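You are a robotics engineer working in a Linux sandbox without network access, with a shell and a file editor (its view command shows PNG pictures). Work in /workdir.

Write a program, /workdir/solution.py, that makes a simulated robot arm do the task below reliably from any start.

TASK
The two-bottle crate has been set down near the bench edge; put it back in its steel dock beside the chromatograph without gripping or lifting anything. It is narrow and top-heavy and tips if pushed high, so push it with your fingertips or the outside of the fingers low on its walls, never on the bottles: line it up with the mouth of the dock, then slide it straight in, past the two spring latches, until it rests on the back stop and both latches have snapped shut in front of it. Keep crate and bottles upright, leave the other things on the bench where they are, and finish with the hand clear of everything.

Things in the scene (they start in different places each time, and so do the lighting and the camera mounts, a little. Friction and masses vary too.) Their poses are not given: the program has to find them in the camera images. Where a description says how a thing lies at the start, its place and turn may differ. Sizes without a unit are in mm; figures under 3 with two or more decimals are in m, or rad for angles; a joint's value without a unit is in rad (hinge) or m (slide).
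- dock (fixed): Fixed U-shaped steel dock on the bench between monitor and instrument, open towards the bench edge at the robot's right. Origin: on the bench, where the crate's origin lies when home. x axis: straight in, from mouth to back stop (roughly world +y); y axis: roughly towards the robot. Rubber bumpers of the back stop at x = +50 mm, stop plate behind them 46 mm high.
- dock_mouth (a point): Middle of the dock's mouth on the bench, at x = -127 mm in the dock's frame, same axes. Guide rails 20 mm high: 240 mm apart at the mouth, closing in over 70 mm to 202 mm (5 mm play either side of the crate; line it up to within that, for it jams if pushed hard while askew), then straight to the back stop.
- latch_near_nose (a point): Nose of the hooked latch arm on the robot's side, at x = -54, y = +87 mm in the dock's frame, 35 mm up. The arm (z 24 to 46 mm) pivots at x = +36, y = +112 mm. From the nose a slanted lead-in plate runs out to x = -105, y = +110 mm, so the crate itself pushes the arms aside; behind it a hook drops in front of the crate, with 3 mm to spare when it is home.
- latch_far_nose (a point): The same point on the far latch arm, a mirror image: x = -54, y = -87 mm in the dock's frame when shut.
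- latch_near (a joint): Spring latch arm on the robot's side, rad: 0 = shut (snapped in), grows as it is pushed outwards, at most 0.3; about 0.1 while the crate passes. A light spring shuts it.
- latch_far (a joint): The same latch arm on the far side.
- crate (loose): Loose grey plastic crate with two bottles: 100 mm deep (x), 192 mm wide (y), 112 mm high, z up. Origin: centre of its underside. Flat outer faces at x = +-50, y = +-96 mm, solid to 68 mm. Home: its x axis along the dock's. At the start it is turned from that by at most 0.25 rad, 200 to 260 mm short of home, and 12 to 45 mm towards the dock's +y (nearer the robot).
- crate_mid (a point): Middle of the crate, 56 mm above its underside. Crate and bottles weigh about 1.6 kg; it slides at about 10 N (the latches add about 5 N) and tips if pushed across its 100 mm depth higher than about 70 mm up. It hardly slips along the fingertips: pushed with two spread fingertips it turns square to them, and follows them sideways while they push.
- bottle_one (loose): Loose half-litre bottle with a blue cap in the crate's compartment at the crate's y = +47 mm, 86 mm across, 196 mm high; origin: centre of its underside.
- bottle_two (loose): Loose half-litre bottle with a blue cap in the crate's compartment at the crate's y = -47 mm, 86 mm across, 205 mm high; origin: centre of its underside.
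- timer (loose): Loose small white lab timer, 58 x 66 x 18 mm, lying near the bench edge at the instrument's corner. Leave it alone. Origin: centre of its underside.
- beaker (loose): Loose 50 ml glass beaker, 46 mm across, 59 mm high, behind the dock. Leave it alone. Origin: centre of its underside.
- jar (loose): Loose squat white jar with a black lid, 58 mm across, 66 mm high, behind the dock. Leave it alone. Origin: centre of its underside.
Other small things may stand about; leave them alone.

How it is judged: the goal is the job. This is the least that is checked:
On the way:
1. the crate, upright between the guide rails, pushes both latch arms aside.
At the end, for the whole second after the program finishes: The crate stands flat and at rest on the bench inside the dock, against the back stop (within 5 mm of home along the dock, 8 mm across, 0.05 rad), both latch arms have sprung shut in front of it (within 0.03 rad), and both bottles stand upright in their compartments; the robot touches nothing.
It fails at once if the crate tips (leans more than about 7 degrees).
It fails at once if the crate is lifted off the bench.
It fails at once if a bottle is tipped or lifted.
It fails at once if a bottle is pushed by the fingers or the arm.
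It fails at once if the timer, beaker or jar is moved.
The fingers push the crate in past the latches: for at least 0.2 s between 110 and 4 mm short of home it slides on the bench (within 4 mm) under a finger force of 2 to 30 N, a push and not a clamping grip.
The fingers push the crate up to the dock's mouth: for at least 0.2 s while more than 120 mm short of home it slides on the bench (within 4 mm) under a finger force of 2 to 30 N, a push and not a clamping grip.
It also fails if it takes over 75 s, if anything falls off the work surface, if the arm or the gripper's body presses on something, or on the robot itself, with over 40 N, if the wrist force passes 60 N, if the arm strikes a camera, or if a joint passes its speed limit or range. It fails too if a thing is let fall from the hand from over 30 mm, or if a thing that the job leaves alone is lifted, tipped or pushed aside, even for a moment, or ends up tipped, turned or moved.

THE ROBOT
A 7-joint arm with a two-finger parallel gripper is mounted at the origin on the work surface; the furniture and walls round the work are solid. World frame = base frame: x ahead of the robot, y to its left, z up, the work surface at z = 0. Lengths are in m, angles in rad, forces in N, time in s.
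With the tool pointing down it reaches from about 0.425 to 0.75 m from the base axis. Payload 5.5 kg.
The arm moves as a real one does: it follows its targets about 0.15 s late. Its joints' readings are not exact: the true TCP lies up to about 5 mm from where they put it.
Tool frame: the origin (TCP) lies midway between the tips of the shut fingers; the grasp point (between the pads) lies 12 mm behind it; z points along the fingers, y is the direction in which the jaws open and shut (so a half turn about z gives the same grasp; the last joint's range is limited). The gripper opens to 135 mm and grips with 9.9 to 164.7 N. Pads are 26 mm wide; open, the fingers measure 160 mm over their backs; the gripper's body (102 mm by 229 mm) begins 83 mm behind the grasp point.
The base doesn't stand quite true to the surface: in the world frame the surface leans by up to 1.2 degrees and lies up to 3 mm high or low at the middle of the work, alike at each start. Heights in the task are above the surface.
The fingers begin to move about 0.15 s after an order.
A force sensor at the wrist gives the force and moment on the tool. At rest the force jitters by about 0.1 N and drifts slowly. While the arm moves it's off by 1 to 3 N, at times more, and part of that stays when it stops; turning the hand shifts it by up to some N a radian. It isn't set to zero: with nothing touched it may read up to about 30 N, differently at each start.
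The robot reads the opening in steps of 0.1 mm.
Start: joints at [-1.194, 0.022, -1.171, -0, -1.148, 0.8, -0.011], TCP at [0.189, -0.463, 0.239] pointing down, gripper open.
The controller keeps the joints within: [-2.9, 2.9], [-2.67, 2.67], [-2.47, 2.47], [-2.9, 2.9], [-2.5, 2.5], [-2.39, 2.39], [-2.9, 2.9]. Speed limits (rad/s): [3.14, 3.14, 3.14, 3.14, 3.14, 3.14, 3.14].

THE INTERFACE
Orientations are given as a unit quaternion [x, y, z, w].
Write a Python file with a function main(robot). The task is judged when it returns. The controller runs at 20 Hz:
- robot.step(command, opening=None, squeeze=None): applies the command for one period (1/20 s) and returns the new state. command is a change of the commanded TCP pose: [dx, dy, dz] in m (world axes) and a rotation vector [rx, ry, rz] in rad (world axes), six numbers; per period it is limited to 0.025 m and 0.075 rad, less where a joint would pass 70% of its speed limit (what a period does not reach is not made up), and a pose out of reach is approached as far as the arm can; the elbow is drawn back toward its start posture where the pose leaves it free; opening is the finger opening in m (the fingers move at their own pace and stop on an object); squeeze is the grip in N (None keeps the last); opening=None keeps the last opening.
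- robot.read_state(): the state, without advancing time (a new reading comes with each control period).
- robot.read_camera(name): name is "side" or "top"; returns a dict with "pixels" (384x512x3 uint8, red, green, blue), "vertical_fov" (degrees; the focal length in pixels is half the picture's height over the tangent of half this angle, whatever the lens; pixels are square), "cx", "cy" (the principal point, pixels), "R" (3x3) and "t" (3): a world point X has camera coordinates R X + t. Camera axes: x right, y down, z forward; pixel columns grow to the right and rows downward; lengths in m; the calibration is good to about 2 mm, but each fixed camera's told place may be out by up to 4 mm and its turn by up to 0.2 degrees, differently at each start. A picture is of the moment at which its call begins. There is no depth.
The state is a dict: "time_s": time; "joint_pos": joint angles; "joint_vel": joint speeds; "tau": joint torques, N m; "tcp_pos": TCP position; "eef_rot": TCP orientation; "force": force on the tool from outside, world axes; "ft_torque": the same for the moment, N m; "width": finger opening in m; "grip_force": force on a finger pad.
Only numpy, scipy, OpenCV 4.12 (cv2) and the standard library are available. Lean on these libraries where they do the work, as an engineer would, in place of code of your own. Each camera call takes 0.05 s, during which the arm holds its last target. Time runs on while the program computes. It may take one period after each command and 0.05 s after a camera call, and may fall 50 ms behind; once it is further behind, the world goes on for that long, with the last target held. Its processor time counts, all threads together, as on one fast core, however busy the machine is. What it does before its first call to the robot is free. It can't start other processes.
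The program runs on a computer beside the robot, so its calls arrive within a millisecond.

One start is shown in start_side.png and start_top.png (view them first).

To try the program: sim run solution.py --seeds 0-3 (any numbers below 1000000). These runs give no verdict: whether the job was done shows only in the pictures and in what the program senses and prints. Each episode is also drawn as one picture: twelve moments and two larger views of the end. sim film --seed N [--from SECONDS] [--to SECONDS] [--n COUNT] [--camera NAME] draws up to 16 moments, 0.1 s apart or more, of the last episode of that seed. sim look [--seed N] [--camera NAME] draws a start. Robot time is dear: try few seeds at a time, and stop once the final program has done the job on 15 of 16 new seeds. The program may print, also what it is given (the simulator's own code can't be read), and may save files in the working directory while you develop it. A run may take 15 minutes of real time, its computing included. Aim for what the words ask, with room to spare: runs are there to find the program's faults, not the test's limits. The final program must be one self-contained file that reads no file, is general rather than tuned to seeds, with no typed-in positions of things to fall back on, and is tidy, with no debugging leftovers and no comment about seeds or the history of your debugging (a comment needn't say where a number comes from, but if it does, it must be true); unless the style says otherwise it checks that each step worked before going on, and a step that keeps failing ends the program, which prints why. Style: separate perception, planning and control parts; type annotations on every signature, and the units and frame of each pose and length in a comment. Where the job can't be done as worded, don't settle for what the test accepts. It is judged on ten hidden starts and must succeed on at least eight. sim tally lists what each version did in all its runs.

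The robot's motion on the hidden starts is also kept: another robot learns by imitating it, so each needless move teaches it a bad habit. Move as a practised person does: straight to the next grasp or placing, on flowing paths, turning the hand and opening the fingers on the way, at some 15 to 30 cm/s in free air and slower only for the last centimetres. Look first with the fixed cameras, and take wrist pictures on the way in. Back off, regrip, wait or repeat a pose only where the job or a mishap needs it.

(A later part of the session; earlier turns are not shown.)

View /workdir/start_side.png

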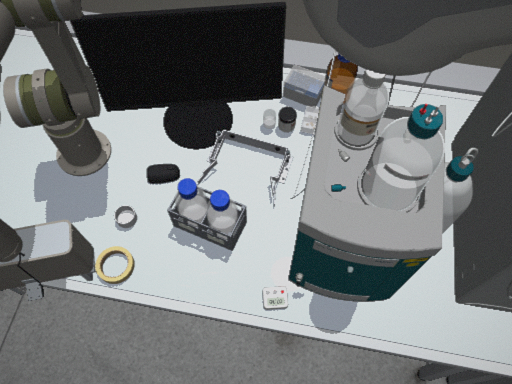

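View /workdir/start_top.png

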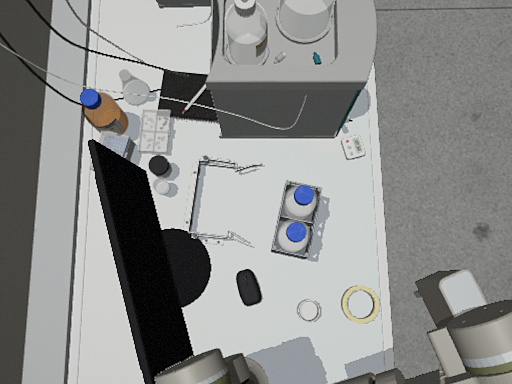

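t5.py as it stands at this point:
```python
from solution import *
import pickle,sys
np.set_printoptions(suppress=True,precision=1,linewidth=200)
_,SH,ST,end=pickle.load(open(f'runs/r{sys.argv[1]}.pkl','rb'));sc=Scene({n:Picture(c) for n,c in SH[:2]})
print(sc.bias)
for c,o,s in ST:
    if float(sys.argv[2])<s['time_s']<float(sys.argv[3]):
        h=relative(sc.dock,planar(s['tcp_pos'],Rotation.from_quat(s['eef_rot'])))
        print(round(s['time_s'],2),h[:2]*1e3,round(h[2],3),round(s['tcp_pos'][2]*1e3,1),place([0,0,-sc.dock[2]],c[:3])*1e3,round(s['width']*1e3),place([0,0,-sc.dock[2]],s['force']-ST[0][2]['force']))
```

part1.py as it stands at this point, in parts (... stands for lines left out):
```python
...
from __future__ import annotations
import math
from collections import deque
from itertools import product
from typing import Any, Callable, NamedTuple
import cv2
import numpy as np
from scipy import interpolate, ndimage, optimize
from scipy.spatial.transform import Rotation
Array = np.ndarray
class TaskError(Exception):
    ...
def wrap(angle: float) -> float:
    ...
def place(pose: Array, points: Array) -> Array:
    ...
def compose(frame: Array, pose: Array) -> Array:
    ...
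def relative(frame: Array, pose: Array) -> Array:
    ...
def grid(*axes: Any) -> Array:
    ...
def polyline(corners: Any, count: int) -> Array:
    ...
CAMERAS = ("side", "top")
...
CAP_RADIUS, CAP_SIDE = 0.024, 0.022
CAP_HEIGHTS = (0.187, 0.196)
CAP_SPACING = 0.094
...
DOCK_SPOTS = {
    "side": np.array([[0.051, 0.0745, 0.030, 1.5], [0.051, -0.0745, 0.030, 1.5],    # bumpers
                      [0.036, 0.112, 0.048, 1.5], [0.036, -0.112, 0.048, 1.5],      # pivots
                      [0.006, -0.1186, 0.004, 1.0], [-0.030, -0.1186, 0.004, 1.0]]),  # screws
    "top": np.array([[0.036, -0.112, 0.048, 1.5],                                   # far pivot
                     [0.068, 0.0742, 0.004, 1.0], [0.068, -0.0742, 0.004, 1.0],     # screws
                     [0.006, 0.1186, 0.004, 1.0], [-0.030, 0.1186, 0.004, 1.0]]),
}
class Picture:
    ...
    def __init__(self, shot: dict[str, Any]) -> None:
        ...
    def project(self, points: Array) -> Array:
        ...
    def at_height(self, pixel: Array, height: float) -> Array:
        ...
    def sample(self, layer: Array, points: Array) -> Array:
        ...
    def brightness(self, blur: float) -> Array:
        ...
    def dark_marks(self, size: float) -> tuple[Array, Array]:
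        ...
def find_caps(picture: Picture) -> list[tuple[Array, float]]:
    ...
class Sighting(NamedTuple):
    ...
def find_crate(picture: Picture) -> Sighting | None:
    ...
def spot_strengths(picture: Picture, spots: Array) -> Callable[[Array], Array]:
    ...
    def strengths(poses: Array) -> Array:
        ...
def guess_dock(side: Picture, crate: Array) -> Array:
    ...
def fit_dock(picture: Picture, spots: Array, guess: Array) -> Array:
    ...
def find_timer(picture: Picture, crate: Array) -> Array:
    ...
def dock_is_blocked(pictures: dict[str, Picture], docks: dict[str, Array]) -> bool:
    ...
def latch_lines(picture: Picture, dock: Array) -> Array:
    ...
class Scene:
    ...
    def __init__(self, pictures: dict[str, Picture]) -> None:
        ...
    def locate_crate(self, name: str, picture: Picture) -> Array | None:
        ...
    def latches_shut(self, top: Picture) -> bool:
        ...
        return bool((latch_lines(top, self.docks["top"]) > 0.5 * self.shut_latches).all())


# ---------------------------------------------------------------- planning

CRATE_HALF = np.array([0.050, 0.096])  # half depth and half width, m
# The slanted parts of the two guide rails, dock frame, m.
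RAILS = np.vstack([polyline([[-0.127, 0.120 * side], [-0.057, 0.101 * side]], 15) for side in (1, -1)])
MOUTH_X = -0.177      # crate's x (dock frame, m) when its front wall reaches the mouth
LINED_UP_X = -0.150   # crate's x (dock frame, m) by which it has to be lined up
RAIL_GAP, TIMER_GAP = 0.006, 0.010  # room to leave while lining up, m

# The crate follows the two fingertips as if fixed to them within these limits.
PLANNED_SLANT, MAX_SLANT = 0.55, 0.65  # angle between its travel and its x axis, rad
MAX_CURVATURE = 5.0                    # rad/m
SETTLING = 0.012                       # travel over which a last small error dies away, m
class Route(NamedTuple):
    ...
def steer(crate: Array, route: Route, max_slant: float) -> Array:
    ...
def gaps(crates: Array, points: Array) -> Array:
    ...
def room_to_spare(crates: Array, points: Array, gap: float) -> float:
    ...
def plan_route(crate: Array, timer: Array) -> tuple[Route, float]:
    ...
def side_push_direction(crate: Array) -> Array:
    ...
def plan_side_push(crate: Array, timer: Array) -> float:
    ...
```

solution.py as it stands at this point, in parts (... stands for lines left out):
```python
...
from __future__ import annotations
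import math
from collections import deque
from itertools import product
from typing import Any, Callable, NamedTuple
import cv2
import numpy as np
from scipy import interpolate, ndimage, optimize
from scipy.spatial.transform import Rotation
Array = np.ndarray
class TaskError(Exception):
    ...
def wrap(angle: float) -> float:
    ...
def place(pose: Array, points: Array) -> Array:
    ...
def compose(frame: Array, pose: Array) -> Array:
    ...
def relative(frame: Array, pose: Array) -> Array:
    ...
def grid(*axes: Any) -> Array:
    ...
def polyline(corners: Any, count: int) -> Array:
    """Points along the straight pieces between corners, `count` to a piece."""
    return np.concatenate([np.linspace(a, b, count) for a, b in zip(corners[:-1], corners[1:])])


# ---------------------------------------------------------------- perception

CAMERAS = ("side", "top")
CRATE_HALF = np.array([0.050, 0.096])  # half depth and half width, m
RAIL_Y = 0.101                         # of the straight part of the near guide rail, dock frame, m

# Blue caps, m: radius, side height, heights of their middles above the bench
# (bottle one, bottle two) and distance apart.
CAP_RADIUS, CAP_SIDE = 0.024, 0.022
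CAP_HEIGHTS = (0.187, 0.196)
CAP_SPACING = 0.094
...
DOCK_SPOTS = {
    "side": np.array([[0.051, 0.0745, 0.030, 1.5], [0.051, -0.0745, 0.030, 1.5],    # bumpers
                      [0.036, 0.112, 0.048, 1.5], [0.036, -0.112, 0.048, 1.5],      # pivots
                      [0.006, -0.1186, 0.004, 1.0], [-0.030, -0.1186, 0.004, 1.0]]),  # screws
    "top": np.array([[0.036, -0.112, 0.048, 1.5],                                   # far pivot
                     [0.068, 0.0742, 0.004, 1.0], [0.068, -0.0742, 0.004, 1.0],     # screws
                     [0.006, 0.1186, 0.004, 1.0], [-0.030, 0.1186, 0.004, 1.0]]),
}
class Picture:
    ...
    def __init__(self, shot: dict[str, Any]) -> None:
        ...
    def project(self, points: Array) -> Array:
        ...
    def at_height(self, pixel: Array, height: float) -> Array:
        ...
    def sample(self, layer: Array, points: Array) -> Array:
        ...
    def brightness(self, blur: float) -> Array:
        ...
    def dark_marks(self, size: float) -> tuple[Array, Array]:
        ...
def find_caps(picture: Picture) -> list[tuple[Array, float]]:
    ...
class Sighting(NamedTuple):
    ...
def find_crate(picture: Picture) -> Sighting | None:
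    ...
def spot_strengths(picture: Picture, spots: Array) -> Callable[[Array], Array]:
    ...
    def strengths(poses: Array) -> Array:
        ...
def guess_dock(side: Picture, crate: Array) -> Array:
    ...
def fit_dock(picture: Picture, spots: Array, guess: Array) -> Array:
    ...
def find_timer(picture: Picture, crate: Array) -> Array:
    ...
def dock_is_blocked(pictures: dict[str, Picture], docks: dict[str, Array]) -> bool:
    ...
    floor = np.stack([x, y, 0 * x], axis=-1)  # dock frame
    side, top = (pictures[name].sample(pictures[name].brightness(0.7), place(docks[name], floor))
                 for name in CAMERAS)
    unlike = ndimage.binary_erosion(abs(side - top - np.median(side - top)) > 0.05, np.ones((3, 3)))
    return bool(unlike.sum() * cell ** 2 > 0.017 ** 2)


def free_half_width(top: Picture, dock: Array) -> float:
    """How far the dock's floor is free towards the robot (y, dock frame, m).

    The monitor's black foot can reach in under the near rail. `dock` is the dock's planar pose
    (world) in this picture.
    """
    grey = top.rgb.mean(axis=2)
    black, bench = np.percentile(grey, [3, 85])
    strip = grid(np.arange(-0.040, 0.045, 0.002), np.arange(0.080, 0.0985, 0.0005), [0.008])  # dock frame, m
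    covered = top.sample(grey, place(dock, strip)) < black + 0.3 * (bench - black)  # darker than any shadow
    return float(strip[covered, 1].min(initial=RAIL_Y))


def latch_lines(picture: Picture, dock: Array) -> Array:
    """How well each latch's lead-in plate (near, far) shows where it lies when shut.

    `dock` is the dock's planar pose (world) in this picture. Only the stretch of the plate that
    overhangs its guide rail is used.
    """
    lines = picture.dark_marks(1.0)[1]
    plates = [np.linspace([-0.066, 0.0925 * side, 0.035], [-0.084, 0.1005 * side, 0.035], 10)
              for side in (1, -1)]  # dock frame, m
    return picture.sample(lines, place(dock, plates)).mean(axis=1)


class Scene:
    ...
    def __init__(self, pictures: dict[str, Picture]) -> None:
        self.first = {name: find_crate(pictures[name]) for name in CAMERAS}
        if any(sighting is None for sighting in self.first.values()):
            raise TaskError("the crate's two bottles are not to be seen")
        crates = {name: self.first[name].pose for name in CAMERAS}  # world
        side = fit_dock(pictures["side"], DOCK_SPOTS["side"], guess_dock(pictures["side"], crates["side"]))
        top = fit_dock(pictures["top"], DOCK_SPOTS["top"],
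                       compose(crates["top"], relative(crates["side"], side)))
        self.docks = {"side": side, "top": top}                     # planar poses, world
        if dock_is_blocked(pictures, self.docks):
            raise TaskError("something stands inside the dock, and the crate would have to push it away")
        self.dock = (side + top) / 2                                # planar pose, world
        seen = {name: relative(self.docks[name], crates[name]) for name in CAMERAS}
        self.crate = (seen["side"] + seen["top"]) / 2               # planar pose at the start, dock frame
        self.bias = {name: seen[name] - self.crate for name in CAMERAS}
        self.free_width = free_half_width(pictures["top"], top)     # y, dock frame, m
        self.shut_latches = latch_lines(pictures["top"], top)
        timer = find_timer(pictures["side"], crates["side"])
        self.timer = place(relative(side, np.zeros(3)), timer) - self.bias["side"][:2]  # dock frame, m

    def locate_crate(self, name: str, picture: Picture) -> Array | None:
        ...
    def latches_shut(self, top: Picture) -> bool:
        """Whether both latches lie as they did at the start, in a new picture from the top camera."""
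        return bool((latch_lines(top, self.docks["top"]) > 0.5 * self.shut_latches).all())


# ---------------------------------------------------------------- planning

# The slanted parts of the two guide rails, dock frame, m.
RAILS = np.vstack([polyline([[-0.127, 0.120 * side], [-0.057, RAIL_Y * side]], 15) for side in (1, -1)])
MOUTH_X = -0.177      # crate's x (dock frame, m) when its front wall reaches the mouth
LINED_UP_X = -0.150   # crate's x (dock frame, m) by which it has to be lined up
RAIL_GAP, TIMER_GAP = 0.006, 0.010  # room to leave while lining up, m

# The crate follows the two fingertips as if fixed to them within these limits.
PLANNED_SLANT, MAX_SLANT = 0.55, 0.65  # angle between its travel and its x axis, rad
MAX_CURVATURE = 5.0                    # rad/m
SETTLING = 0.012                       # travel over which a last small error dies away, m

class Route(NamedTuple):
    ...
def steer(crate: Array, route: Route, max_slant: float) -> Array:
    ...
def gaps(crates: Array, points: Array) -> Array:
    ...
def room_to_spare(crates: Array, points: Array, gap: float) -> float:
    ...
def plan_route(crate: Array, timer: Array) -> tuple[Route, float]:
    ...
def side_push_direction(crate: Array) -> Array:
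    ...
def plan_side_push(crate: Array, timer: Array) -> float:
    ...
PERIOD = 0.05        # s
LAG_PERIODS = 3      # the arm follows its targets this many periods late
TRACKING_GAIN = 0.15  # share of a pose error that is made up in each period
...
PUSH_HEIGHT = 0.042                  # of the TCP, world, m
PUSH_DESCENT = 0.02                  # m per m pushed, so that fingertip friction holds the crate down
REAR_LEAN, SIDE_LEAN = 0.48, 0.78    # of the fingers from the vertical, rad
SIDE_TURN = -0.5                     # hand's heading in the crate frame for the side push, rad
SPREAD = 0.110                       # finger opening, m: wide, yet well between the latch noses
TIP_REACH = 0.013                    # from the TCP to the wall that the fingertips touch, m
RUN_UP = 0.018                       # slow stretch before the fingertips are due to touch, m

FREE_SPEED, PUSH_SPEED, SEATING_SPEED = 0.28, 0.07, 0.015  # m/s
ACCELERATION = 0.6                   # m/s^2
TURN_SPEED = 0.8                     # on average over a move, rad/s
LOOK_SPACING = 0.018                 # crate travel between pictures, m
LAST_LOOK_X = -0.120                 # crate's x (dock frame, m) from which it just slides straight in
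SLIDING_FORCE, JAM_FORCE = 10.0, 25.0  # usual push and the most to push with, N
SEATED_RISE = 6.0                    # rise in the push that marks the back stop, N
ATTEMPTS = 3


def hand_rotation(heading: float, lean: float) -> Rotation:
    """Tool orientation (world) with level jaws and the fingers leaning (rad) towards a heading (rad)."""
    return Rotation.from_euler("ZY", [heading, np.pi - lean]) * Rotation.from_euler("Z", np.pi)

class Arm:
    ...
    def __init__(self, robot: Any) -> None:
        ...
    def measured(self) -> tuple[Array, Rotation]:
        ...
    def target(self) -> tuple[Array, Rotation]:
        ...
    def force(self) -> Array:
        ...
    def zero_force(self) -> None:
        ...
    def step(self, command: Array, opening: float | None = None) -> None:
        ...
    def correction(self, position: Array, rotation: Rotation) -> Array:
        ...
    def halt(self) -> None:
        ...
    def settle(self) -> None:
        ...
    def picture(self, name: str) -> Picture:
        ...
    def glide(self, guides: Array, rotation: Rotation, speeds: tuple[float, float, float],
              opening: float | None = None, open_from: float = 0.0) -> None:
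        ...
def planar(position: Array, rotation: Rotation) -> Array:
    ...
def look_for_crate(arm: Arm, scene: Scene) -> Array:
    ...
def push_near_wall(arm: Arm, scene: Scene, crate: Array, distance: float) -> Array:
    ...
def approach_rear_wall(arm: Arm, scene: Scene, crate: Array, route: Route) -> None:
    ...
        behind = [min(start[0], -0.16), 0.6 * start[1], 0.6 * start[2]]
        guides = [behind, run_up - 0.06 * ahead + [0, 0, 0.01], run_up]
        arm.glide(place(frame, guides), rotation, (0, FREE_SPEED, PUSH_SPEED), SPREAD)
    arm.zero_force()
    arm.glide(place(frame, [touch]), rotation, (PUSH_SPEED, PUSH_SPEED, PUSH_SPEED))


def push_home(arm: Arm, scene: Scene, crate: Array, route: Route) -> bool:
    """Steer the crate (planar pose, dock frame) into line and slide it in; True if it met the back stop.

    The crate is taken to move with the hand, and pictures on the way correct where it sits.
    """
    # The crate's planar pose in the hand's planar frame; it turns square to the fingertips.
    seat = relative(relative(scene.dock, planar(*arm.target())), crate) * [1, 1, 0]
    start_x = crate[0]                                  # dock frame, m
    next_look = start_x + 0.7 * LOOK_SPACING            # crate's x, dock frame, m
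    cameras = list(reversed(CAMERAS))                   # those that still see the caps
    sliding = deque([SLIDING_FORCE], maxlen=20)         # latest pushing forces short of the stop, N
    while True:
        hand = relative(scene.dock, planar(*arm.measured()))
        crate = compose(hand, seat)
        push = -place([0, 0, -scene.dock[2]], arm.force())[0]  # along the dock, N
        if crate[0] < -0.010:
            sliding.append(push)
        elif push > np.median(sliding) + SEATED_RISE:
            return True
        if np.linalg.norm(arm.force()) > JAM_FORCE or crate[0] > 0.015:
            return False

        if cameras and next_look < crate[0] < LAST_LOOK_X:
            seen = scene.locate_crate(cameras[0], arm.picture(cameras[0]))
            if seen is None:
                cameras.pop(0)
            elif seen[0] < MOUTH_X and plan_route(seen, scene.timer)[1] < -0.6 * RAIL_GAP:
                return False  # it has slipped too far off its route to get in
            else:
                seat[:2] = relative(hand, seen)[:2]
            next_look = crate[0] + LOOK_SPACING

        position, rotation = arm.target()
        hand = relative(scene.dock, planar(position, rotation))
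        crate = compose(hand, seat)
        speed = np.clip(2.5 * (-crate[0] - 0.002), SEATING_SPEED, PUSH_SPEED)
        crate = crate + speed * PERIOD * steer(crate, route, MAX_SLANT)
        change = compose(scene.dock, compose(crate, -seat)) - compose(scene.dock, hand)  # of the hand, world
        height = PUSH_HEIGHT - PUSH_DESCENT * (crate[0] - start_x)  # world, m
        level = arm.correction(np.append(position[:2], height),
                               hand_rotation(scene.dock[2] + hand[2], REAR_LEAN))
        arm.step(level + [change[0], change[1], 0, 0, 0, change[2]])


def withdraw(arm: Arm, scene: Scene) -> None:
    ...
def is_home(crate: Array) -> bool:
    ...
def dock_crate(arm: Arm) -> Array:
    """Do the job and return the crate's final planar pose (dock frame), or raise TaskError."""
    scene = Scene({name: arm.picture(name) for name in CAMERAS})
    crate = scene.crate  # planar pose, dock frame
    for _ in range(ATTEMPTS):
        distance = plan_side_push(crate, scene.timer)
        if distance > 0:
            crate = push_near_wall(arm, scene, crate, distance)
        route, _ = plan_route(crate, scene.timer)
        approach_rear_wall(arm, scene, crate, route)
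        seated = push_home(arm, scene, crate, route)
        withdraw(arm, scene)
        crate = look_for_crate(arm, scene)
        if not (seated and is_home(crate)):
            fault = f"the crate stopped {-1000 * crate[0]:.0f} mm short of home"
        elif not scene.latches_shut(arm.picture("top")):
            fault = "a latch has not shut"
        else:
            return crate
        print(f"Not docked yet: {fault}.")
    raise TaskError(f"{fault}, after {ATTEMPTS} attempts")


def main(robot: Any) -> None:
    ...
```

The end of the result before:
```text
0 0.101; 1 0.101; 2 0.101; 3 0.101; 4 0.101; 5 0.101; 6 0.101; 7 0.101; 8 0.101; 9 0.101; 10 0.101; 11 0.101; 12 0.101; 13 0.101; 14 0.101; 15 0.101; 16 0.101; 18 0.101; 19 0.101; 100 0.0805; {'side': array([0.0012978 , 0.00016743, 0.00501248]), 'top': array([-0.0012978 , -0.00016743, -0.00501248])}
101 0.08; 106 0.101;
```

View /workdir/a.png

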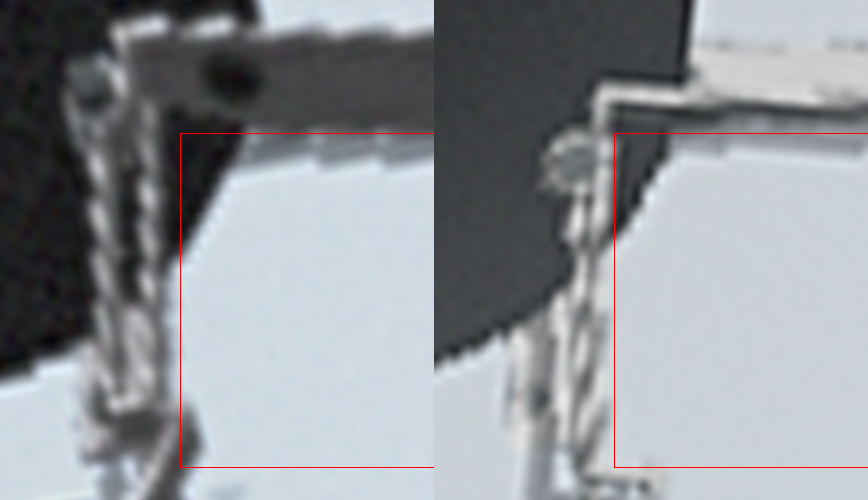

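```bash
cd /workdir; (sed 's/^ATTEMPTS = 3/ATTEMPTS = 1/; s/^LAST_LOOK_X = -0.120/LAST_LOOK_X = 0.01/; s/^LOOK_SPACING = 0.018/LOOK_SPACING = 0.012/' solution.py; cat dbg.py) > dev.py; sim run dev.py --seeds 100 | tee o.txt; k=$(grep -o 'log [0-9]*' o.txt | cut -d' ' -f2); python3 t5.py $k 5 9.5 | cut -c1-100
```

View /workdir/pics/film_40_100.png

```text
seed 100: ran (9.84 s, 0.09 s of it while the program computed)
  peaks (forces smoothed over 0.04 s; joint_speed as a share of its limit): {'wrist_N': 21.08, 'joint_speed': 0.23}
  printed:
    plan [-0.2053  0.0305 -0.2046] side 0.0 [-0.2553 -0.177   0.0043] timer [inf]
    latch [0.0292 0.1508] [0.0299 0.1434]
    Docked with both latches shut: +0.8 mm along, +3.0 mm across, -0.014 rad from home.
    t:-199,22.7,-0.159 t:-184,11.8,-0.052 t:-172,5.2,-0.012 t:-157,2.4,0.005 t:-142,0.6,0.004 t:-128,-0.9,0.003 t:-115,-0.8,0.003 t:-101,-0.6,0.004 t:-86,-0.2,0.004 t:-72,0.1,0.002 t:-58,-0.3,0.004 t:-44,-0.5,0.005 t:-30,-0.5,0.001 t:-17,-0.6,0.005 t:-4,-0.2,0.003 s:1,3.0,-0.014
    log 7935
seed 100 drawn, picture: /workdir/pics/film_45_100.png
1 run
{'side': array([0., 0., 0.]), 'top': array([-0., -0., -0.])}
5.09 [-138.7   -4.1] 0.0 39.8 [ 3.5  0.  -0.1] 110 [-4.4  0.5 -3. ]
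5.14 [-136.2   -4.1] 0.0 39.8 [ 3.5  0.  -0.1] 110 [-5.7  0.8 -0.8]
5.19 [-133.7   -4.1] 0.0 39.7 [ 3.5  0.  -0.1] 110 [-6.1  0.1 -0.3]
5.24 [-130.8   -4.1] -0.0 39.7 [ 3.5  0.  -0.1] 110 [-6.6  1.1  0.2]
5.34 [-124.7   -4.1] 0.0 39.7 [ 3.5 -0.  -0.1] 110 [-4.9  1.  -0.4]
5.39 [-122.3   -4.1] 0.0 39.6 [ 3.5 -0.  -0.1] 110 [-6.6  1.2 -0.1]
5.44 [-119.7   -4.2] 0.0 39.6 [ 3.5 -0.  -0.1] 110 [-6.9  0.9  1.4]
5.49 [-116.8   -4.2] -0.0 39.6 [ 3.5  0.  -0.1] 110 [-6.8  0.7  1.7]
5.59 [-110.7   -4.3] 0.0 39.6 [ 3.5  0.1 -0.1] 110 [-6.3  0.5  0.8]
5.64 [-108.3   -4.3] 0.0 39.5 [ 3.5  0.1 -0.1] 110 [-7.   0.6  2.1]
5.69 [-105.8   -4.3] 0.0 39.5 [ 3.5  0.1 -0.1] 110 [-8.3  0.2  2.9]
5.74 [-102.9   -4.4] -0.0 39.4 [ 3.5  0.  -0.1] 110 [-8.1  0.   3.9]
5.84 [-96.8  -4.4] 0.0 39.4 [ 3.5  0.1 -0.1] 110 [-6.4  0.4  2.8]
5.89 [-94.4  -4.3] 0.0 39.3 [ 3.5  0.1 -0.1] 110 [-7.1  0.1  3.7]
5.94 [-91.9  -4.4] -0.0 39.3 [ 3.3  0.1 -0.1] 110 [-8.   0.7  5.2]
5.99 [-89.   -4.4] -0.0 39.2 [ 2.6  0.  -0.1] 110 [-7.4  0.3  5.6]
6.09 [-83.5  -4.3] 0.0 39.2 [ 2.4  0.1 -0.1] 110 [-6.5  0.4  4.7]
6.14 [-81.5  -4.3] 0.0 39.2 [ 2.2  0.1 -0.1] 110 [-8.   0.7  6.3]
6.19 [-79.6  -4.3] 0.0 39.1 [ 2.   0.1 -0.1] 110 [-8.   0.7  6.8]
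6.24 [-77.7  -4.3] 0.0 39.0 [ 1.5  0.  -0.1] 110 [-7.7  0.4  7.4]
6.29 [-75.8  -4.4] -0.0 39.0 [ 1.4  0.  -0.1] 110 [-7.9  0.8  7.5]
6.39 [-72.7  -4.4] 0.0 38.9 [ 1.2  0.1 -0.1] 110 [-7.7  0.4  7.4]
6.44 [-71.7  -4.4] 0.0 38.9 [ 1.1  0.1 -0.1] 110 [-8.3  0.5  7.6]
6.49 [-70.7  -4.4] 0.0 38.9 [ 1.   0.  -0.1] 110 [-8.5  0.5  8.6]
6.54 [-69.7  -4.3] -0.0 38.8 [ 0.8  0.  -0.1] 110 [-8.9  0.4  8.1]
6.59 [-68.7  -4.3] -0.0 38.7 [ 0.7  0.  -0.1] 110 [-9.1  0.1  8.1]
6.64 [-67.8  -4.2] -0.0 38.7 [ 0.7  0.  -0.1] 110 [-8.4  0.   8.3]
6.69 [-66.9  -4.2] -0.0 38.6 [ 0.7  0.  -0.1] 110 [-8.3 -0.2  8.5]
6.74 [-66.1  -4.1] -0.0 38.5 [ 0.7  0.  -0.1] 110 [-8.6 -0.2  8.1]
6.79 [-65.3  -4.1] -0.0 38.5 [ 0.7  0.  -0.1] 110 [-8.6  0.   7.8]
6.84 [-64.5  -4. ] 0.0 38.4 [ 0.7  0.  -0.1] 110 [-8.5 -0.2  8.5]
6.89 [-63.7  -4. ] 0.0 38.4 [ 0.7  0.  -0. ] 110 [-8.4  0.3  8.4]
6.99 [-62.1  -3.7] 0.0 38.1 [ 0.7  0.  -0. ] 110 [-7.9 -0.6  6.7]
7.04 [-61.7  -3.7] 0.0 38.1 [ 0.7 -0.  -0. ] 110 [-8.3 -0.2  6.9]
7.09 [-60.8  -3.5] 0.0 38.0 [ 0.7 -0.  -0. ] 110 [-2.3 -0.1  0.2]
7.14 [-59.6  -3.2] 0.0 37.7 [ 0.7 -0.  -0. ] 110 [-3.4  0.7  1.4]
7.19 [-58.5  -3.4] -0.0 37.7 [ 0.7 -0.   0. ] 110 [-5.1  1.9  2.1]
7.24 [-57.5  -3.4] -0.0 37.7 [ 0.7 -0.   0. ] 110 [-5.8  1.1  0.9]
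7.29 [-56.7  -3.3] -0.001 37.7 [ 0.7 -0.   0. ] 110 [-11.7   2.9   1.2]
7.34 [-56.4  -3.3] -0.002 37.7 [ 0.7 -0.   0. ] 110 [-16.9   5.5   0.9]
7.39 [-56.1  -3.2] -0.003 37.8 [-2.2  0.1 -0. ] 110 [-20.6   7.6   0.8]
7.44 [-56.1  -3.2] -0.004 37.8 [-4.1 -0.   0.1] 110 [-20.3   7.1   0.8]
7.49 [-56.1  -3.2] -0.004 37.8 [-5.6 -0.   0.4] 110 [-18.2   6.7  -0.2]
7.54 [-56.9  -3.3] -0.004 37.8 [-6.9 -0.   1. ] 110 [ 1.7  1.3 -1.2]
7.59 [-59.5  -3.8] -0.002 38.1 [-8.   0.   2.3] 110 [ 1.3  0.5 -2.4]
7.64 [-64.2  -4.5] -0.002 39.5 [-8.6  0.1  4.3] 110 [ 0.3  1.4 -2.2]
7.69 [-70.   -4.6] -0.001 42.1 [-7.7  0.2  5.8] 110 [-0.2  2.  -2.7]
7.74 [-76.7  -4.7] -0.001 46.0 [-6.7  0.2  6.8] 110 [-1.   1.2 -2.3]
7.79 [-83.7  -5.1] -0.002 51.1 [-5.9  0.2  7.3] 110 [-0.1  0.4 -1.9]
7.84 [-91.1  -5.1] -0.002 56.9 [-5.3  0.2  7.7] 110 [-0.7  1.  -2.2]
7.89 [-98.3  -4.9] -0.003 63.3 [-4.6  0.2  7.8] 110 [-1.3  1.  -1.1]
7.94 [-104.5   -4.7] -0.003 70.2 [-3.5  0.2  6.9] 110 [-0.9  1.2 -0.6]
7.99 [-109.7   -4.6] -0.003 77.5 [-2.7  0.1  5.7] 110 [ 0.2  0.7 -0.5]
8.04 [-114.    -4.4] -0.003 84.3 [-2.   0.1  4.6] 110 [ 0.4  1.6 -0.2]
8.09 [-117.7   -3.9] -0.002 90.4 [-1.5  0.1  3.4] 110 [-1.4  1.5 -0.6]
8.14 [-120.8   -3.4] -0.001 95.4 [-0.9  0.   2.1] 110 [-0.9  1.9 -0.5]
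8.19 [-123.3   -2.9] 0.0 99.4 [-0.4 -0.   1. ] 110 [-0.5  1.4 -0.9]
8.24 [-125.    -2.6] 0.001 102.3 [0. 0. 0.] 110 [-0.3  1.1 -0.2]
8.29 [-126.1   -2.4] -0.0 104.1 [0. 0. 0.] 110 [-0.3  1.  -0.8]
8.34 [-126.8   -2.2] -0.001 105.1 [0. 0. 0.] 110 [-0.5  1.3 -0.9]
```

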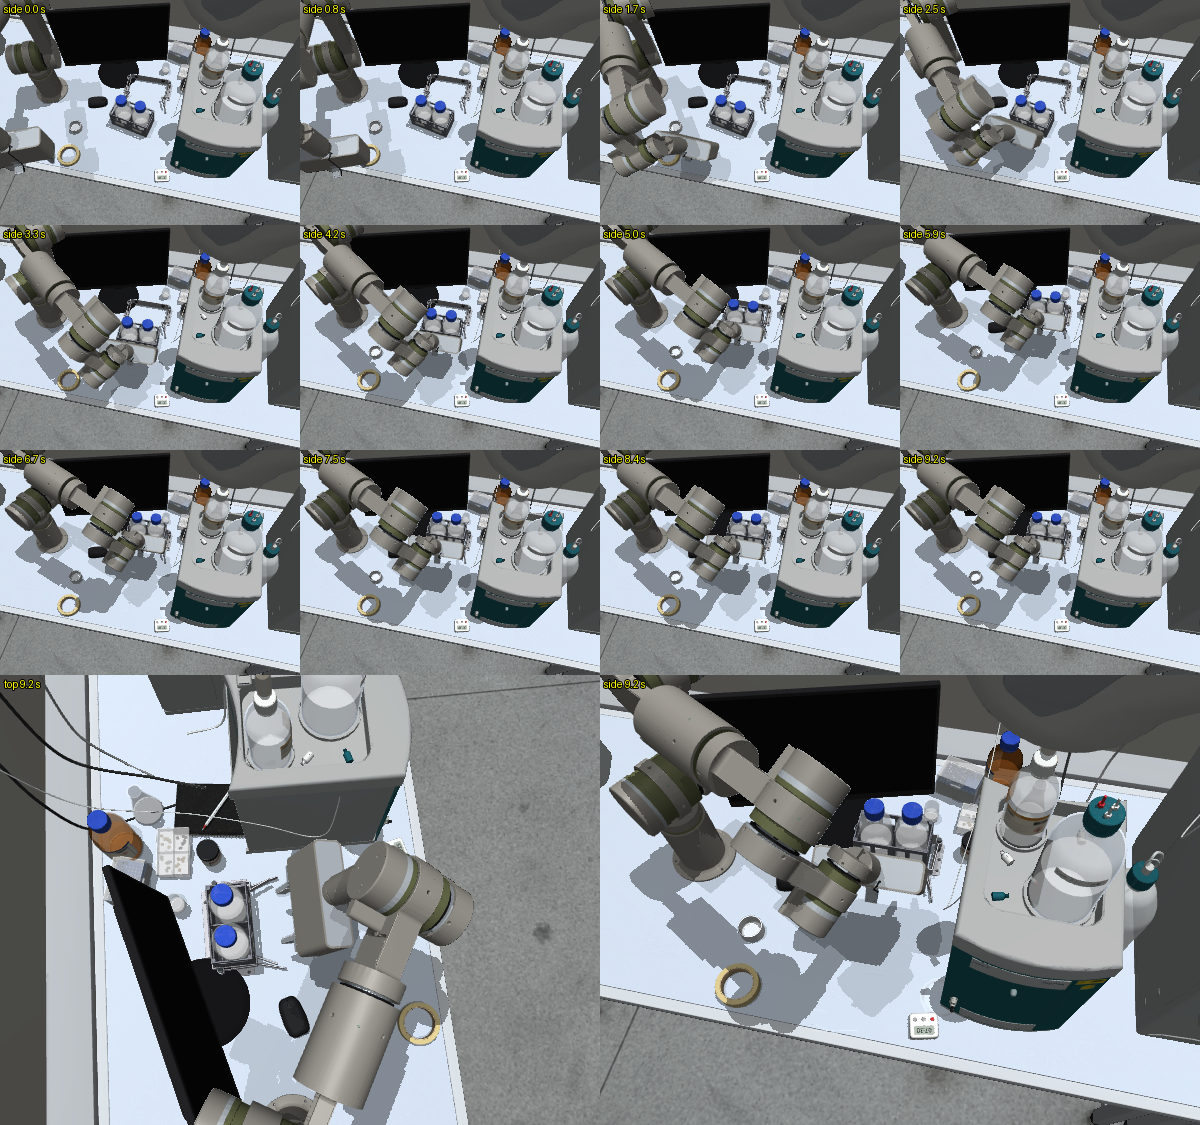

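```bash
cd /workdir; sim run dev.py --seeds 101 | tee o.txt; k=$(grep -o 'log [0-9]*' o.txt | cut -d' ' -f2); cat > t10.py <<'E'
from solution import *
import pickle,sys
np.set_printoptions(suppress=True,precision=2,linewidth=200)
_,SH,ST,end=pickle.load(open(f'runs/r{sys.argv[1]}.pkl','rb'));sc=Scene({n:Picture(c) for n,c in SH[:2]})
for c,o,s in ST[-40:-10]:
    h=relative(sc.dock,planar(s['tcp_pos'],Rotation.from_quat(s['eef_rot'])));r=ST[-41][2]
    print(round(s['time_s'],2),h[:2]*1e3,round(h[2],3),place([0,0,-sc.dock[2]],s['force']-ST[0][2]['force']),place([0,0,-sc.dock[2]],s['ft_torque']-r['ft_torque']),s['tau']-r['tau'])
row=[]
for n in CAMERAS:
    X,Y=np.meshgrid(np.arange(.16,-.16,-.0005),np.arange(.18,-.18,-.0005),indexing='ij')
    u=Picture(end[n]).project(place(sc.docks[n],np.stack([X,Y,0*X+.02],-1))).astype('f4');row.append(cv2.remap(end[n]['pixels'],u[...,0],u[...,1],cv2.INTER_CUBIC))
cv2.imwrite('a.png',np.hstack(row)[...,::-1])
E
python3 t10.py $k
```

View /workdir/a.png

```text
seed 101: ran (8.02 s, 0.07 s of it while the program computed)
  peaks (forces smoothed over 0.04 s; joint_speed as a share of its limit): {'wrist_N': 34.55, 'joint_speed': 0.22}
  printed:
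    plan [-0.2227  0.0233 -0.2299] side 0.0 [-0.2727 -0.177   0.0047] timer [inf]
    Not docked yet: the crate stopped 69 mm short of home.
    Stopped: the crate stopped 69 mm short of home, after 1 attempts.
    t:-213,15.6,-0.183 t:-202,11.1,-0.130 t:-187,5.8,-0.049 t:-174,1.9,-0.015 t:-161,1.4,0.005 t:-147,1.2,0.004 t:-133,0.7,0.004 t:-119,0.1,0.003 t:-106,-0.1,0.002 t:-93,0.2,-0.000 t:-80,0.3,-0.000 s:-69,-1.6,-0.000
    log 1619
seed 101 drawn, picture: /workdir/pics/film_46_101.png
1 run
4.37 [-197.8    -2.06] 0.001 [-6.17 -0.77  6.16] [0.06 0.08 0.03] [ 0.5  -0.06 -0.12  0.61 -0.17 -0.02 -0.  ]
4.42 [-194.84   -2.18] 0.0 [-5.65 -1.49  5.54] [0.07 0.13 0.01] [ 0.28 -0.19  0.12  0.73 -0.19  0.02 -0.05]
4.52 [-188.79   -2.54] 0.0 [-3.8  -1.25  3.04] [-0.06  0.22 -0.11] [-1.98 -0.11  1.46 -0.21  0.05  0.37 -0.1 ]
4.57 [-186.39   -2.66] 0.0 [-5.22 -1.26  3.41] [-0.03  0.38 -0.08] [-0.05 -1.1   0.97  0.5  -0.41  0.4   0.03]
4.62 [-183.9    -2.77] -0.0 [-6.11 -2.48  3.29] [-0.02  0.45 -0.12] [ 0.47 -0.83  0.66  1.11 -0.7   0.48 -0.09]
4.67 [-181.02   -2.88] -0.0 [-5.81 -1.93  2.88] [ 0.02  0.61 -0.1 ] [ 0.2  -0.66  0.9   1.2  -0.7   0.55 -0.11]
4.77 [-175.07   -2.88] -0.0 [-5.63 -1.62  0.88] [ 0.    0.71 -0.07] [-1.46 -0.2   2.05  0.84 -0.18  0.64 -0.1 ]
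4.82 [-172.76   -2.89] -0.0 [-6.67 -1.96  1.05] [ 0.06  0.91 -0.02] [ 0.73 -0.96  1.45  1.73 -0.69  0.63 -0.02]
4.87 [-170.35   -2.95] -0.0 [-7.8  -1.15  2.04] [ 0.1   1.04 -0.  ] [ 1.38 -0.39  1.03  2.4  -0.91  0.66 -0.08]
4.92 [-167.57   -3.04] -0.001 [-7.75 -2.07  1.59] [ 0.07  1.26 -0.01] [ 1.41 -0.17  1.09  2.68 -1.13  0.77 -0.03]
5.02 [-161.08   -2.93] -0.0 [-3.78 -2.06 -0.54] [-0.13  0.48 -0.14] [-2.54 -0.12  2.88  0.24  0.15  0.48 -0.09]
5.07 [-158.2    -2.87] -0.0 [-4.41 -2.35 -1.23] [-0.06  0.79 -0.05] [-0.28 -2.69  2.31  1.94 -0.87  0.29 -0.01]
5.12 [-155.05   -2.84] -0.001 [-4.41 -1.81 -1.64] [-0.14  0.77 -0.11] [-0.44 -0.91  3.03  1.37  0.02  0.84 -0.04]
5.22 [-148.3    -2.76] -0.002 [-3.65 -1.27 -2.76] [-0.19  0.67 -0.09] [-2.22 -0.51  3.39  1.08 -0.07  0.71 -0.05]
5.27 [-145.28   -2.75] -0.002 [-4.22 -1.75 -2.06] [-0.17  0.78 -0.08] [-0.55 -0.88  3.11  1.28 -0.18  0.58  0.05]
5.32 [-142.2    -2.76] -0.002 [-3.95 -2.08 -1.89] [-0.17  0.83 -0.07] [-0.31 -0.57  3.12  1.65 -0.32  0.61 -0.  ]
5.42 [-135.87   -2.79] -0.002 [-3.5  -2.32 -1.99] [-0.18  0.63 -0.09] [-2.35  1.14  3.43  0.77  0.14  0.53 -0.06]
5.47 [-133.3    -2.83] -0.002 [-4.52 -1.32 -2.64] [-0.14  0.78 -0.06] [-0.5   0.42  3.17  1.27 -0.15  0.5   0.07]
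5.52 [-130.64   -2.9 ] -0.002 [-5.28 -1.54 -1.82] [-0.12  0.75 -0.06] [-0.03  0.94  2.72  1.82 -0.29  0.49  0.02]
5.57 [-128.37   -3.26] -0.002 [-27.24   2.75   4.89] [1.23 4.94 1.35] [ 8.36  4.58 -1.43  3.19 -0.9   1.26  0.47]
5.62 [-127.36   -4.07] -0.001 [-39.4    5.86   2.5 ] [2.36 8.15 2.57] [13.5  11.28 -1.61  3.65 -1.08  2.32  1.33]
5.67 [-127.15   -4.44] -0.003 [-26.91   1.69   2.56] [1.1  5.24 1.37] [-10.13  21.84   8.26   2.72  -0.46   3.41   0.55]
5.72 [-127.38   -4.41] -0.003 [-13.11  -1.38   0.51] [0.06 2.66 0.7 ] [-23.34  52.4   26.68   1.08   0.44   6.33  -0.84]
5.77 [-128.73   -4.41] -0.006 [ 2.7  -0.89  1.84] [ 0.02 -0.9   0.01] [-31.92  72.52  38.57  -1.35   1.61   9.67  -2.27]
5.82 [-131.85   -4.54] -0.004 [ 2.45 -1.89  1.53] [-0.12 -0.86 -0.05] [-32.38  72.22  38.41  -4.62   2.87  10.22  -2.02]
5.87 [-136.38   -4.13] -0.001 [ 1.39 -1.9   1.3 ] [-0.07 -0.85 -0.02] [-31.39  70.26  39.1   -9.     3.96   9.68  -1.87]
5.92 [-142.36   -3.98] -0.0 [ 0.89 -0.86  1.92] [-0.06 -0.8  -0.03] [-29.78  67.67  39.67 -14.26   4.27   9.64  -1.9 ]
5.97 [-149.38   -4.38] -0.0 [0.08 1.23 1.79] [-0.07 -0.76 -0.04] [-27.66  64.61  39.04 -19.6    3.47   9.59  -1.77]
6.02 [-157.1    -4.98] -0.002 [ 0.28 -0.65  2.07] [-0.09 -0.74 -0.03] [-26.61  63.72  38.66 -18.57   1.22   9.74  -1.81]
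6.07 [-164.86   -5.48] -0.003 [ 0.59 -1.02  2.06] [-0.09 -0.67 -0.06] [-26.    63.63  38.1  -17.38   0.14   9.99  -1.83]
```

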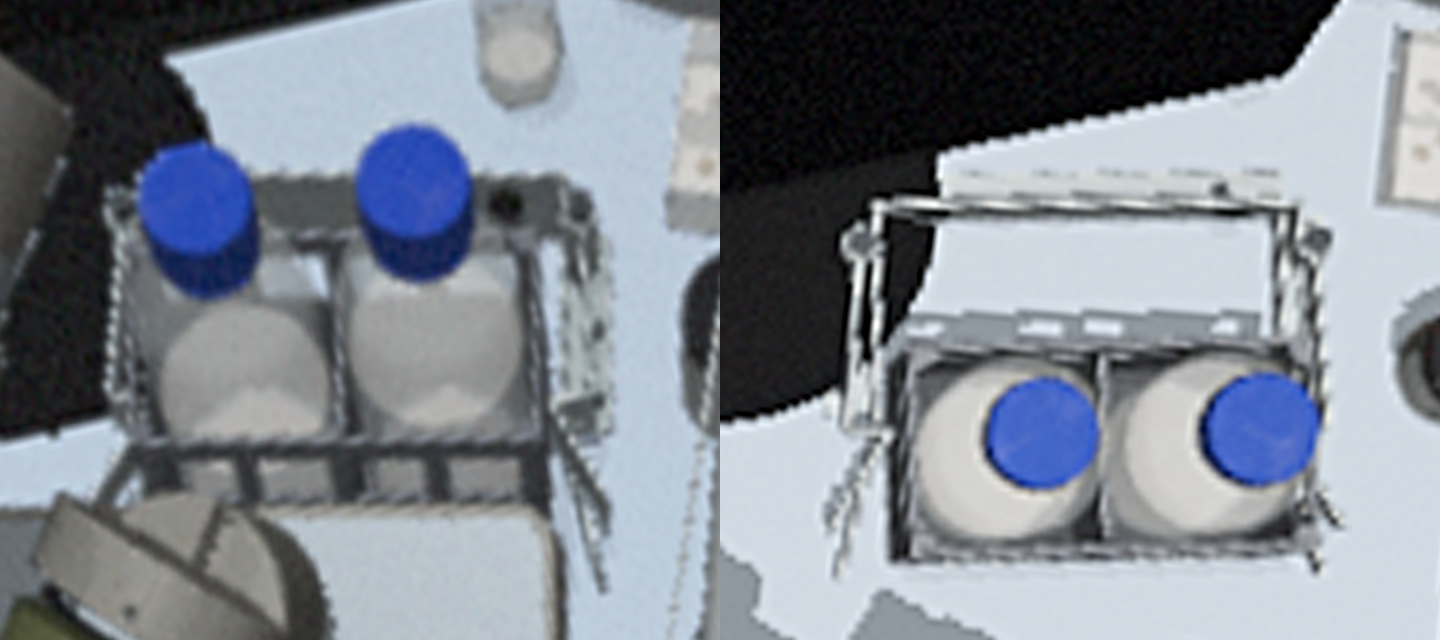

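```bash
cd /workdir; python3 - <<'E'
s=open('solution.py').read()
a=s.index("def free_half_width");b=s.index("def latch_lines")
s=s[:a]+'''def foot_in_dock(top: Picture, dock: Array) -> bool:
    """Whether the monitor's black foot reaches in under the near rail.

    `dock` is the dock's planar pose (world) in this picture.
    """
    grey = top.rgb.mean(axis=2)
    black, bench = np.percentile(grey, [3, 85])
    strip = grid(np.arange(-0.040, 0.045, 0.002), [0.090, 0.093, 0.096], [0.008])  # dock frame, m
    return bool(top.sample(grey, place(dock, strip)).min() < black + 0.3 * (bench - black))


'''+s[b:]
s=s.replace('''CRATE_HALF = np.array([0.050, 0.096])  # half depth and half width, m
RAIL_Y = 0.101                         # of the straight part of the near guide rail, dock frame, m
''','')
s=s.replace("# The slanted parts","CRATE_HALF = np.array([0.050, 0.096])  # half depth and half width, m\n# The slanted parts").replace("RAIL_Y * side","0.101 * side")
s=s.replace('''        self.free_width = free_half_width(pictures["top"], top)     # y, dock frame, m
''','''        self.narrowed = foot_in_dock(pictures["top"], top)
''')
s=s.replace('''RAIL_GAP, TIMER_GAP =''','''FAR_LANE = -0.0045    # crate's y (dock frame, m) close along the far rail
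RAIL_GAP, TIMER_GAP =''')
s=s.replace('''def push_home(arm: Arm, scene: Scene, crate: Array, route: Route) -> bool:''','''def push_home(arm: Arm, scene: Scene, crate: Array, route: Route) -> bool:''')
s=s.replace('''    The crate is taken to move with the hand, and pictures on the way correct where it sits.
''','''    The crate is taken to move with the hand, and pictures on the way correct where it sits.
    Where the monitor's foot narrows the dock, it goes in gently along the far rail.
''')
s=s.replace('''        speed = np.clip(2.5 * (-crate[0] - 0.002), SEATING_SPEED, PUSH_SPEED)
        crate = crate + speed * PERIOD * steer(crate, route, MAX_SLANT)
''','''        lane, top_speed = (FAR_LANE, 0.6 * PUSH_SPEED) if scene.narrowed else (0.0, PUSH_SPEED)
        speed = np.clip(2.5 * (-crate[0] - 0.002), SEATING_SPEED, top_speed)  # m/s
        crate = crate + speed * PERIOD * steer(crate - [0, lane, 0], route, MAX_SLANT)
''')
s=s.replace("(FAR_LANE, 0.6 * PUSH_SPEED) if scene.narrowed else (0.0, PUSH_SPEED)","(FAR_LANE, 0.6 * PUSH_SPEED) if narrow else (0.0, PUSH_SPEED)")
s=s.replace("        lane, top_speed =","        narrow = scene.narrowed and crate[0] > MOUTH_X\n        lane, top_speed =")
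a=s.index("        if not (seated and is_home(crate)):");b=s.index("def main")
s=s[:a]+'''        if seated and is_home(crate):
            break
        print(f"Not docked yet: the crate stopped {-1000 * crate[0]:.0f} mm short of home.")
    else:
        raise TaskError(f"the crate would not go home in {ATTEMPTS} attempts")
    if not scene.latches_shut(arm.picture("top")):
        raise TaskError("the crate is on the back stop, but the picture does not confirm that both latches are shut")
    return crate


'''+s[b:]
s=s.replace('''raise TaskError("the crate is on the back stop, but the picture does not confirm that both latches are shut")''','''raise TaskError("the crate is on the back stop, but a latch cannot be seen to be shut")''')
open('solution.py','w').write(s)
E
python3 t10.py 8958 | tail -14 | cut -c1-150; cat solution.py dbg.py > dev.py; sim run dev.py --seeds 101 | tee o.txt; k=$(grep -o 'log [0-9]*' o.txt | cut -d' ' -f2); python3 t5.py $k 4 9 | cut -c1-100 | awk 'NR%2'
```

```text
7.09 [-60.47  -1.86] -0.0 [-2.71  2.    0.26] [0.07 0.16 0.07] [-0.41 -1.25  1.67  0.2   0.22 -0.03  0.04]
7.14 [-59.86  -1.86] -0.0 [-2.94  1.78  0.83] [0.08 0.22 0.05] [-0.45 -1.18  1.62  0.7   0.25  0.02  0.03]
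7.19 [-59.55  -1.9 ] -0.001 [-8.64  4.97  0.88] [0.71 1.35 0.26] [ 3.39 -0.54  1.03  1.19 -0.2   0.11 -0.14]
7.24 [-59.36  -1.93] -0.002 [-11.58   6.08   0.88] [0.98 1.95 0.28] [ 5.55 -0.37  0.73  1.63 -0.55  0.25 -0.27]
7.29 [-59.22  -1.99] -0.003 [-13.1    6.77   0.4 ] [1.2  2.37 0.28] [ 6.04  1.32  1.13  1.91 -0.69  0.58 -0.41]
7.34 [-59.2   -1.99] -0.003 [-13.27   6.49   0.6 ] [1.1  2.39 0.24] [-1.21 11.25  7.74  1.34 -0.47  0.91 -0.52]
7.39 [-59.2   -1.99] -0.003 [-13.22   6.56   0.62] [1.12 2.37 0.25] [-17.15  43.4   27.79   0.08   0.87   3.21  -1.13]
7.44 [-59.62  -2.26] -0.003 [ 2.95  4.11 -2.08] [ 0.29 -0.6   0.11] [-27.83  68.66  40.35  -1.79   3.16   7.27  -2.22]
7.49 [-62.31  -3.64] -0.002 [ 2.94  1.2  -0.77] [-0.04 -0.56 -0.02] [-32.54  69.75  39.01  -4.43   6.67  11.1   -2.  ]
7.54 [-66.33  -3.56] 0.001 [ 2.41  0.59 -1.37] [-0.   -0.55 -0.02] [-31.38  67.78  39.56  -7.97  11.28  10.49  -1.84]
7.59 [-71.65  -2.76] 0.003 [ 2.08  2.01 -1.51] [ 0.11 -0.53  0.07] [-28.22  63.41  40.1  -11.29  13.55   9.46  -1.87]
7.64 [-78.37  -2.9 ] 0.002 [ 2.08  2.44 -2.96] [ 0.07 -0.46  0.04] [-26.52  61.1   40.13 -13.91  12.41   9.8   -1.85]
7.69 [-85.56  -3.53] 0.002 [ 0.43  1.68 -2.59] [ 0.03 -0.42  0.01] [-25.5   60.17  39.39 -16.1   11.82  10.03  -1.81]
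7.74 [-92.4   -4.01] 0.001 [ 1.37  0.99 -1.77] [ 0.04 -0.39  0.02] [-25.14  59.99  38.85 -17.89  11.7   10.04  -1.82]
seed 101: ran (13.62 s, 0.07 s of it while the program computed)
  peaks (forces smoothed over 0.04 s; joint_speed as a share of its limit): {'wrist_N': 39.62, 'joint_speed': 0.22}
  printed:
    plan [-0.2227  0.0233 -0.2299] side 0.0 [-0.2727 -0.177   0.0047] timer [inf]
    Not docked yet: the crate stopped 69 mm short of home.
    plan [-0.0686 -0.0051  0.002 ] side 0.0 [-0.1186 -0.177  -0.0002] timer [inf]
    Not docked yet: the crate stopped 68 mm short of home.
    plan [-0.0685 -0.0055  0.0078] side 0.0 [-0.1185 -0.177  -0.0009] timer [inf]
    Not docked yet: the crate stopped 68 mm short of home.
    Stopped: the crate would not go home in 3 attempts.
    t:-210,13.6,-0.168 t:-190,7.3,-0.062 t:-171,1.1,-0.005 t:-152,-1.1,0.003 t:-132,-5.3,0.000 s:-69,-5.1,0.002 s:-68,-5.5,0.008 s:-68,-6.0,0.013
    log 1619
seed 101 drawn, picture: /workdir/pics/film_47_101.png
1 run
{'side': array([ 0.,  0., -0.]), 'top': array([-0., -0.,  0.])}
4.07 [-220.    -4.1] 0.003 40.9 [ 2.1 -0.4 -0.1] 110 [-6.3 -2.3  9.5]
4.17 [-216.5   -4.1] 0.003 39.4 [ 2.  -0.4  0.1] 110 [-6.8 -1.4  9.5]
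4.27 [-213.4   -4.5] 0.002 38.8 [ 2.1 -0.4  0.2] 110 [-6.3 -0.2  9.4]
4.42 [-208.5   -5.6] 0.001 38.8 [ 2.1 -0.3  0.2] 110 [-5.3  0.   6.8]
4.52 [-205.4   -6.4] 0.0 38.8 [ 2.1 -0.1  0.1] 110 [-4.6  0.8  5.1]
4.62 [-201.7   -7.3] -0.0 38.9 [ 2.1 -0.1  0.1] 110 [-4.7 -0.5  3.8]
4.72 [-197.9   -8.2] -0.001 39.0 [2.1 0.  0.1] 110 [-4.7 -0.6  3.4]
4.82 [-193.4   -8.5] -0.002 39.2 [2.1 0.1 0.1] 110 [-4.2 -1.3  0.4]
4.97 [-186.    -8.4] -0.003 40.0 [2.1 0.1 0. ] 110 [-3.8 -0.7 -1.9]
5.07 [-181.9   -8.3] -0.004 40.5 [ 2.1  0.  -0.1] 110 [-3.8 -1.1 -2.4]
5.17 [-177.6   -8.3] -0.004 40.8 [ 2.1  0.1 -0.1] 110 [-4.6 -0.7 -3.2]
5.27 [-173.5   -8.3] -0.003 40.8 [ 2.1  0.1 -0.1] 110 [-5.5 -1.  -2.4]
5.37 [-169.6   -8.3] -0.003 40.7 [ 2.1  0.1 -0.1] 110 [-6.6 -1.  -0.8]
5.47 [-165.7   -8.4] -0.002 40.6 [ 2.1  0.1 -0.1] 110 [-6.5 -1.4  0.1]
5.57 [-160.8   -8.2] -0.001 40.6 [ 2.1  0.  -0.1] 110 [-4.7 -1.5  0.2]
5.67 [-156.5   -8.1] -0.0 40.5 [ 2.1  0.  -0.1] 110 [-4.8 -1.   2.3]
5.77 [-152.4   -8.1] -0.0 40.4 [ 2.1  0.  -0.1] 110 [-5.1 -1.3  4. ]
5.87 [-148.2   -8.1] -0.0 40.3 [ 2.1  0.  -0.1] 110 [-6.2 -1.4  5.3]
5.97 [-144.1   -8.2] -0.0 40.2 [ 2.1  0.  -0.1] 110 [-6.8  0.3  7. ]
6.07 [-139.9   -8.2] -0.0 40.1 [ 2.1  0.  -0.1] 110 [-6.5 -0.7  8.4]
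6.17 [-135.8   -8.2] -0.0 40.0 [ 2.1  0.  -0.1] 110 [-6.8 -0.5  9.6]
6.27 [-131.6   -8.2] -0.0 39.9 [ 2.1  0.  -0.1] 110 [-6.3 -0.8 10.6]
6.37 [-128.3   -8.4] -0.0 39.8 [ 2.1  0.  -0.1] 110 [-24.6   3.   16.1]
6.47 [-127.7   -8.8] -0.0 39.9 [-4.1  0.   0.1] 110 [-32.7   5.8  14.6]
6.57 [-128.5   -8.7] -0.003 40.0 [-7.   0.1  1. ] 110 [-0.9  1.6  5.9]
6.67 [-135.3   -9.3] -0.0 41.1 [-8.6  0.1  4.3] 110 [ 1.5 -1.3  1.7]
6.77 [-147.8   -9.4] 0.001 47.0 [-6.9  0.1  6.8] 110 [ 2.2 -1.9  1.7]
6.87 [-163.4  -10.4] -0.001 57.0 [-5.3  0.2  7.9] 110 [ 0.3 -0.7  2.5]
6.97 [-176.2  -10. ] -0.001 70.7 [-3.5  0.2  7.1] 110 [ 0.3 -2.   1.5]
7.07 [-185.6   -9.8] -0.0 85.2 [-2.1  0.1  4.7] 110 [ 0.  -2.1  2.3]
7.17 [-192.5   -8.7] 0.002 96.9 [-0.9  0.1  2.1] 110 [ 0.3 -0.6  3.6]
7.27 [-197.6   -7.3] 0.003 103.7 [0. 0. 0.] 110 [ 0.4 -1.3  3.3]
7.37 [-199.9   -6.5] 0.001 106.3 [0. 0. 0.] 110 [ 0.6 -0.6  2.4]
7.52 [-201.1   -5.8] 0.0 106.8 [-1.1 -0.  -1.8] 110 [ 0.9 -1.3  2.2]
7.62 [-202.1   -5.1] -0.001 105.2 [-2.2 -0.4 -4.2] 110 [ 1.4 -1.3  2.9]
7.72 [-204.2   -3.3] 0.002 100.8 [-2.3 -1.8 -7. ] 110 [ 2.4 -0.5  2.4]
7.82 [-208.6   -5.6] 0.004 91.7 [ 2.7 -4.3 -9.2] 110 [ 0.3 -0.3  2.9]
7.92 [-211.7  -13.5] -0.003 76.3 [10.8 -1.5 -5.8] 110 [-2.8 -1.2  2.8]
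8.02 [-201.5  -17.6] -0.001 59.9 [ 9.   1.4 -2.6] 110 [ 0.5 -2.6  3.7]
8.12 [-184.8  -15.2] 0.001 45.8 [ 6.8  1.3 -1.1] 110 [ 1.8 -1.3  1.2]
8.22 [-170.1  -14.7] 0.001 40.0 [ 4.5  1.  -0.1] 110 [ 1.2 -0.8  1.9]
8.32 [-157.8  -13.7] 0.0 39.1 [3.2 1.  0.5] 110 [ 1.1 -2.3  1.4]
8.42 [-147.6  -12.3] 0.001 41.3 [2.9 1.1 0.3] 110 [ 2.1 -2.6  2. ]
8.52 [-139.9  -10.8] 0.002 43.3 [2.6 1.1 0.2] 110 [ 0.6 -1.1  2.4]
8.62 [-133.4   -9. ] 0.002 44.6 [ 2.1  0.1 -0.4] 110 [ 1.2 -1.   2.8]
8.72 [-128.5   -7.9] 0.003 45.0 [ 2.1  0.1 -0.4] 110 [-15.8   1.9   6.7]
8.82 [-127.3   -8.4] 0.002 45.1 [-6.3 -0.5  1.1] 110 [-41.3   9.7  10.2]
8.92 [-127.4   -8.5] 0.001 45.2 [-5.6  0.1  0.3] 110 [-30.3   7.1   6.8]
```

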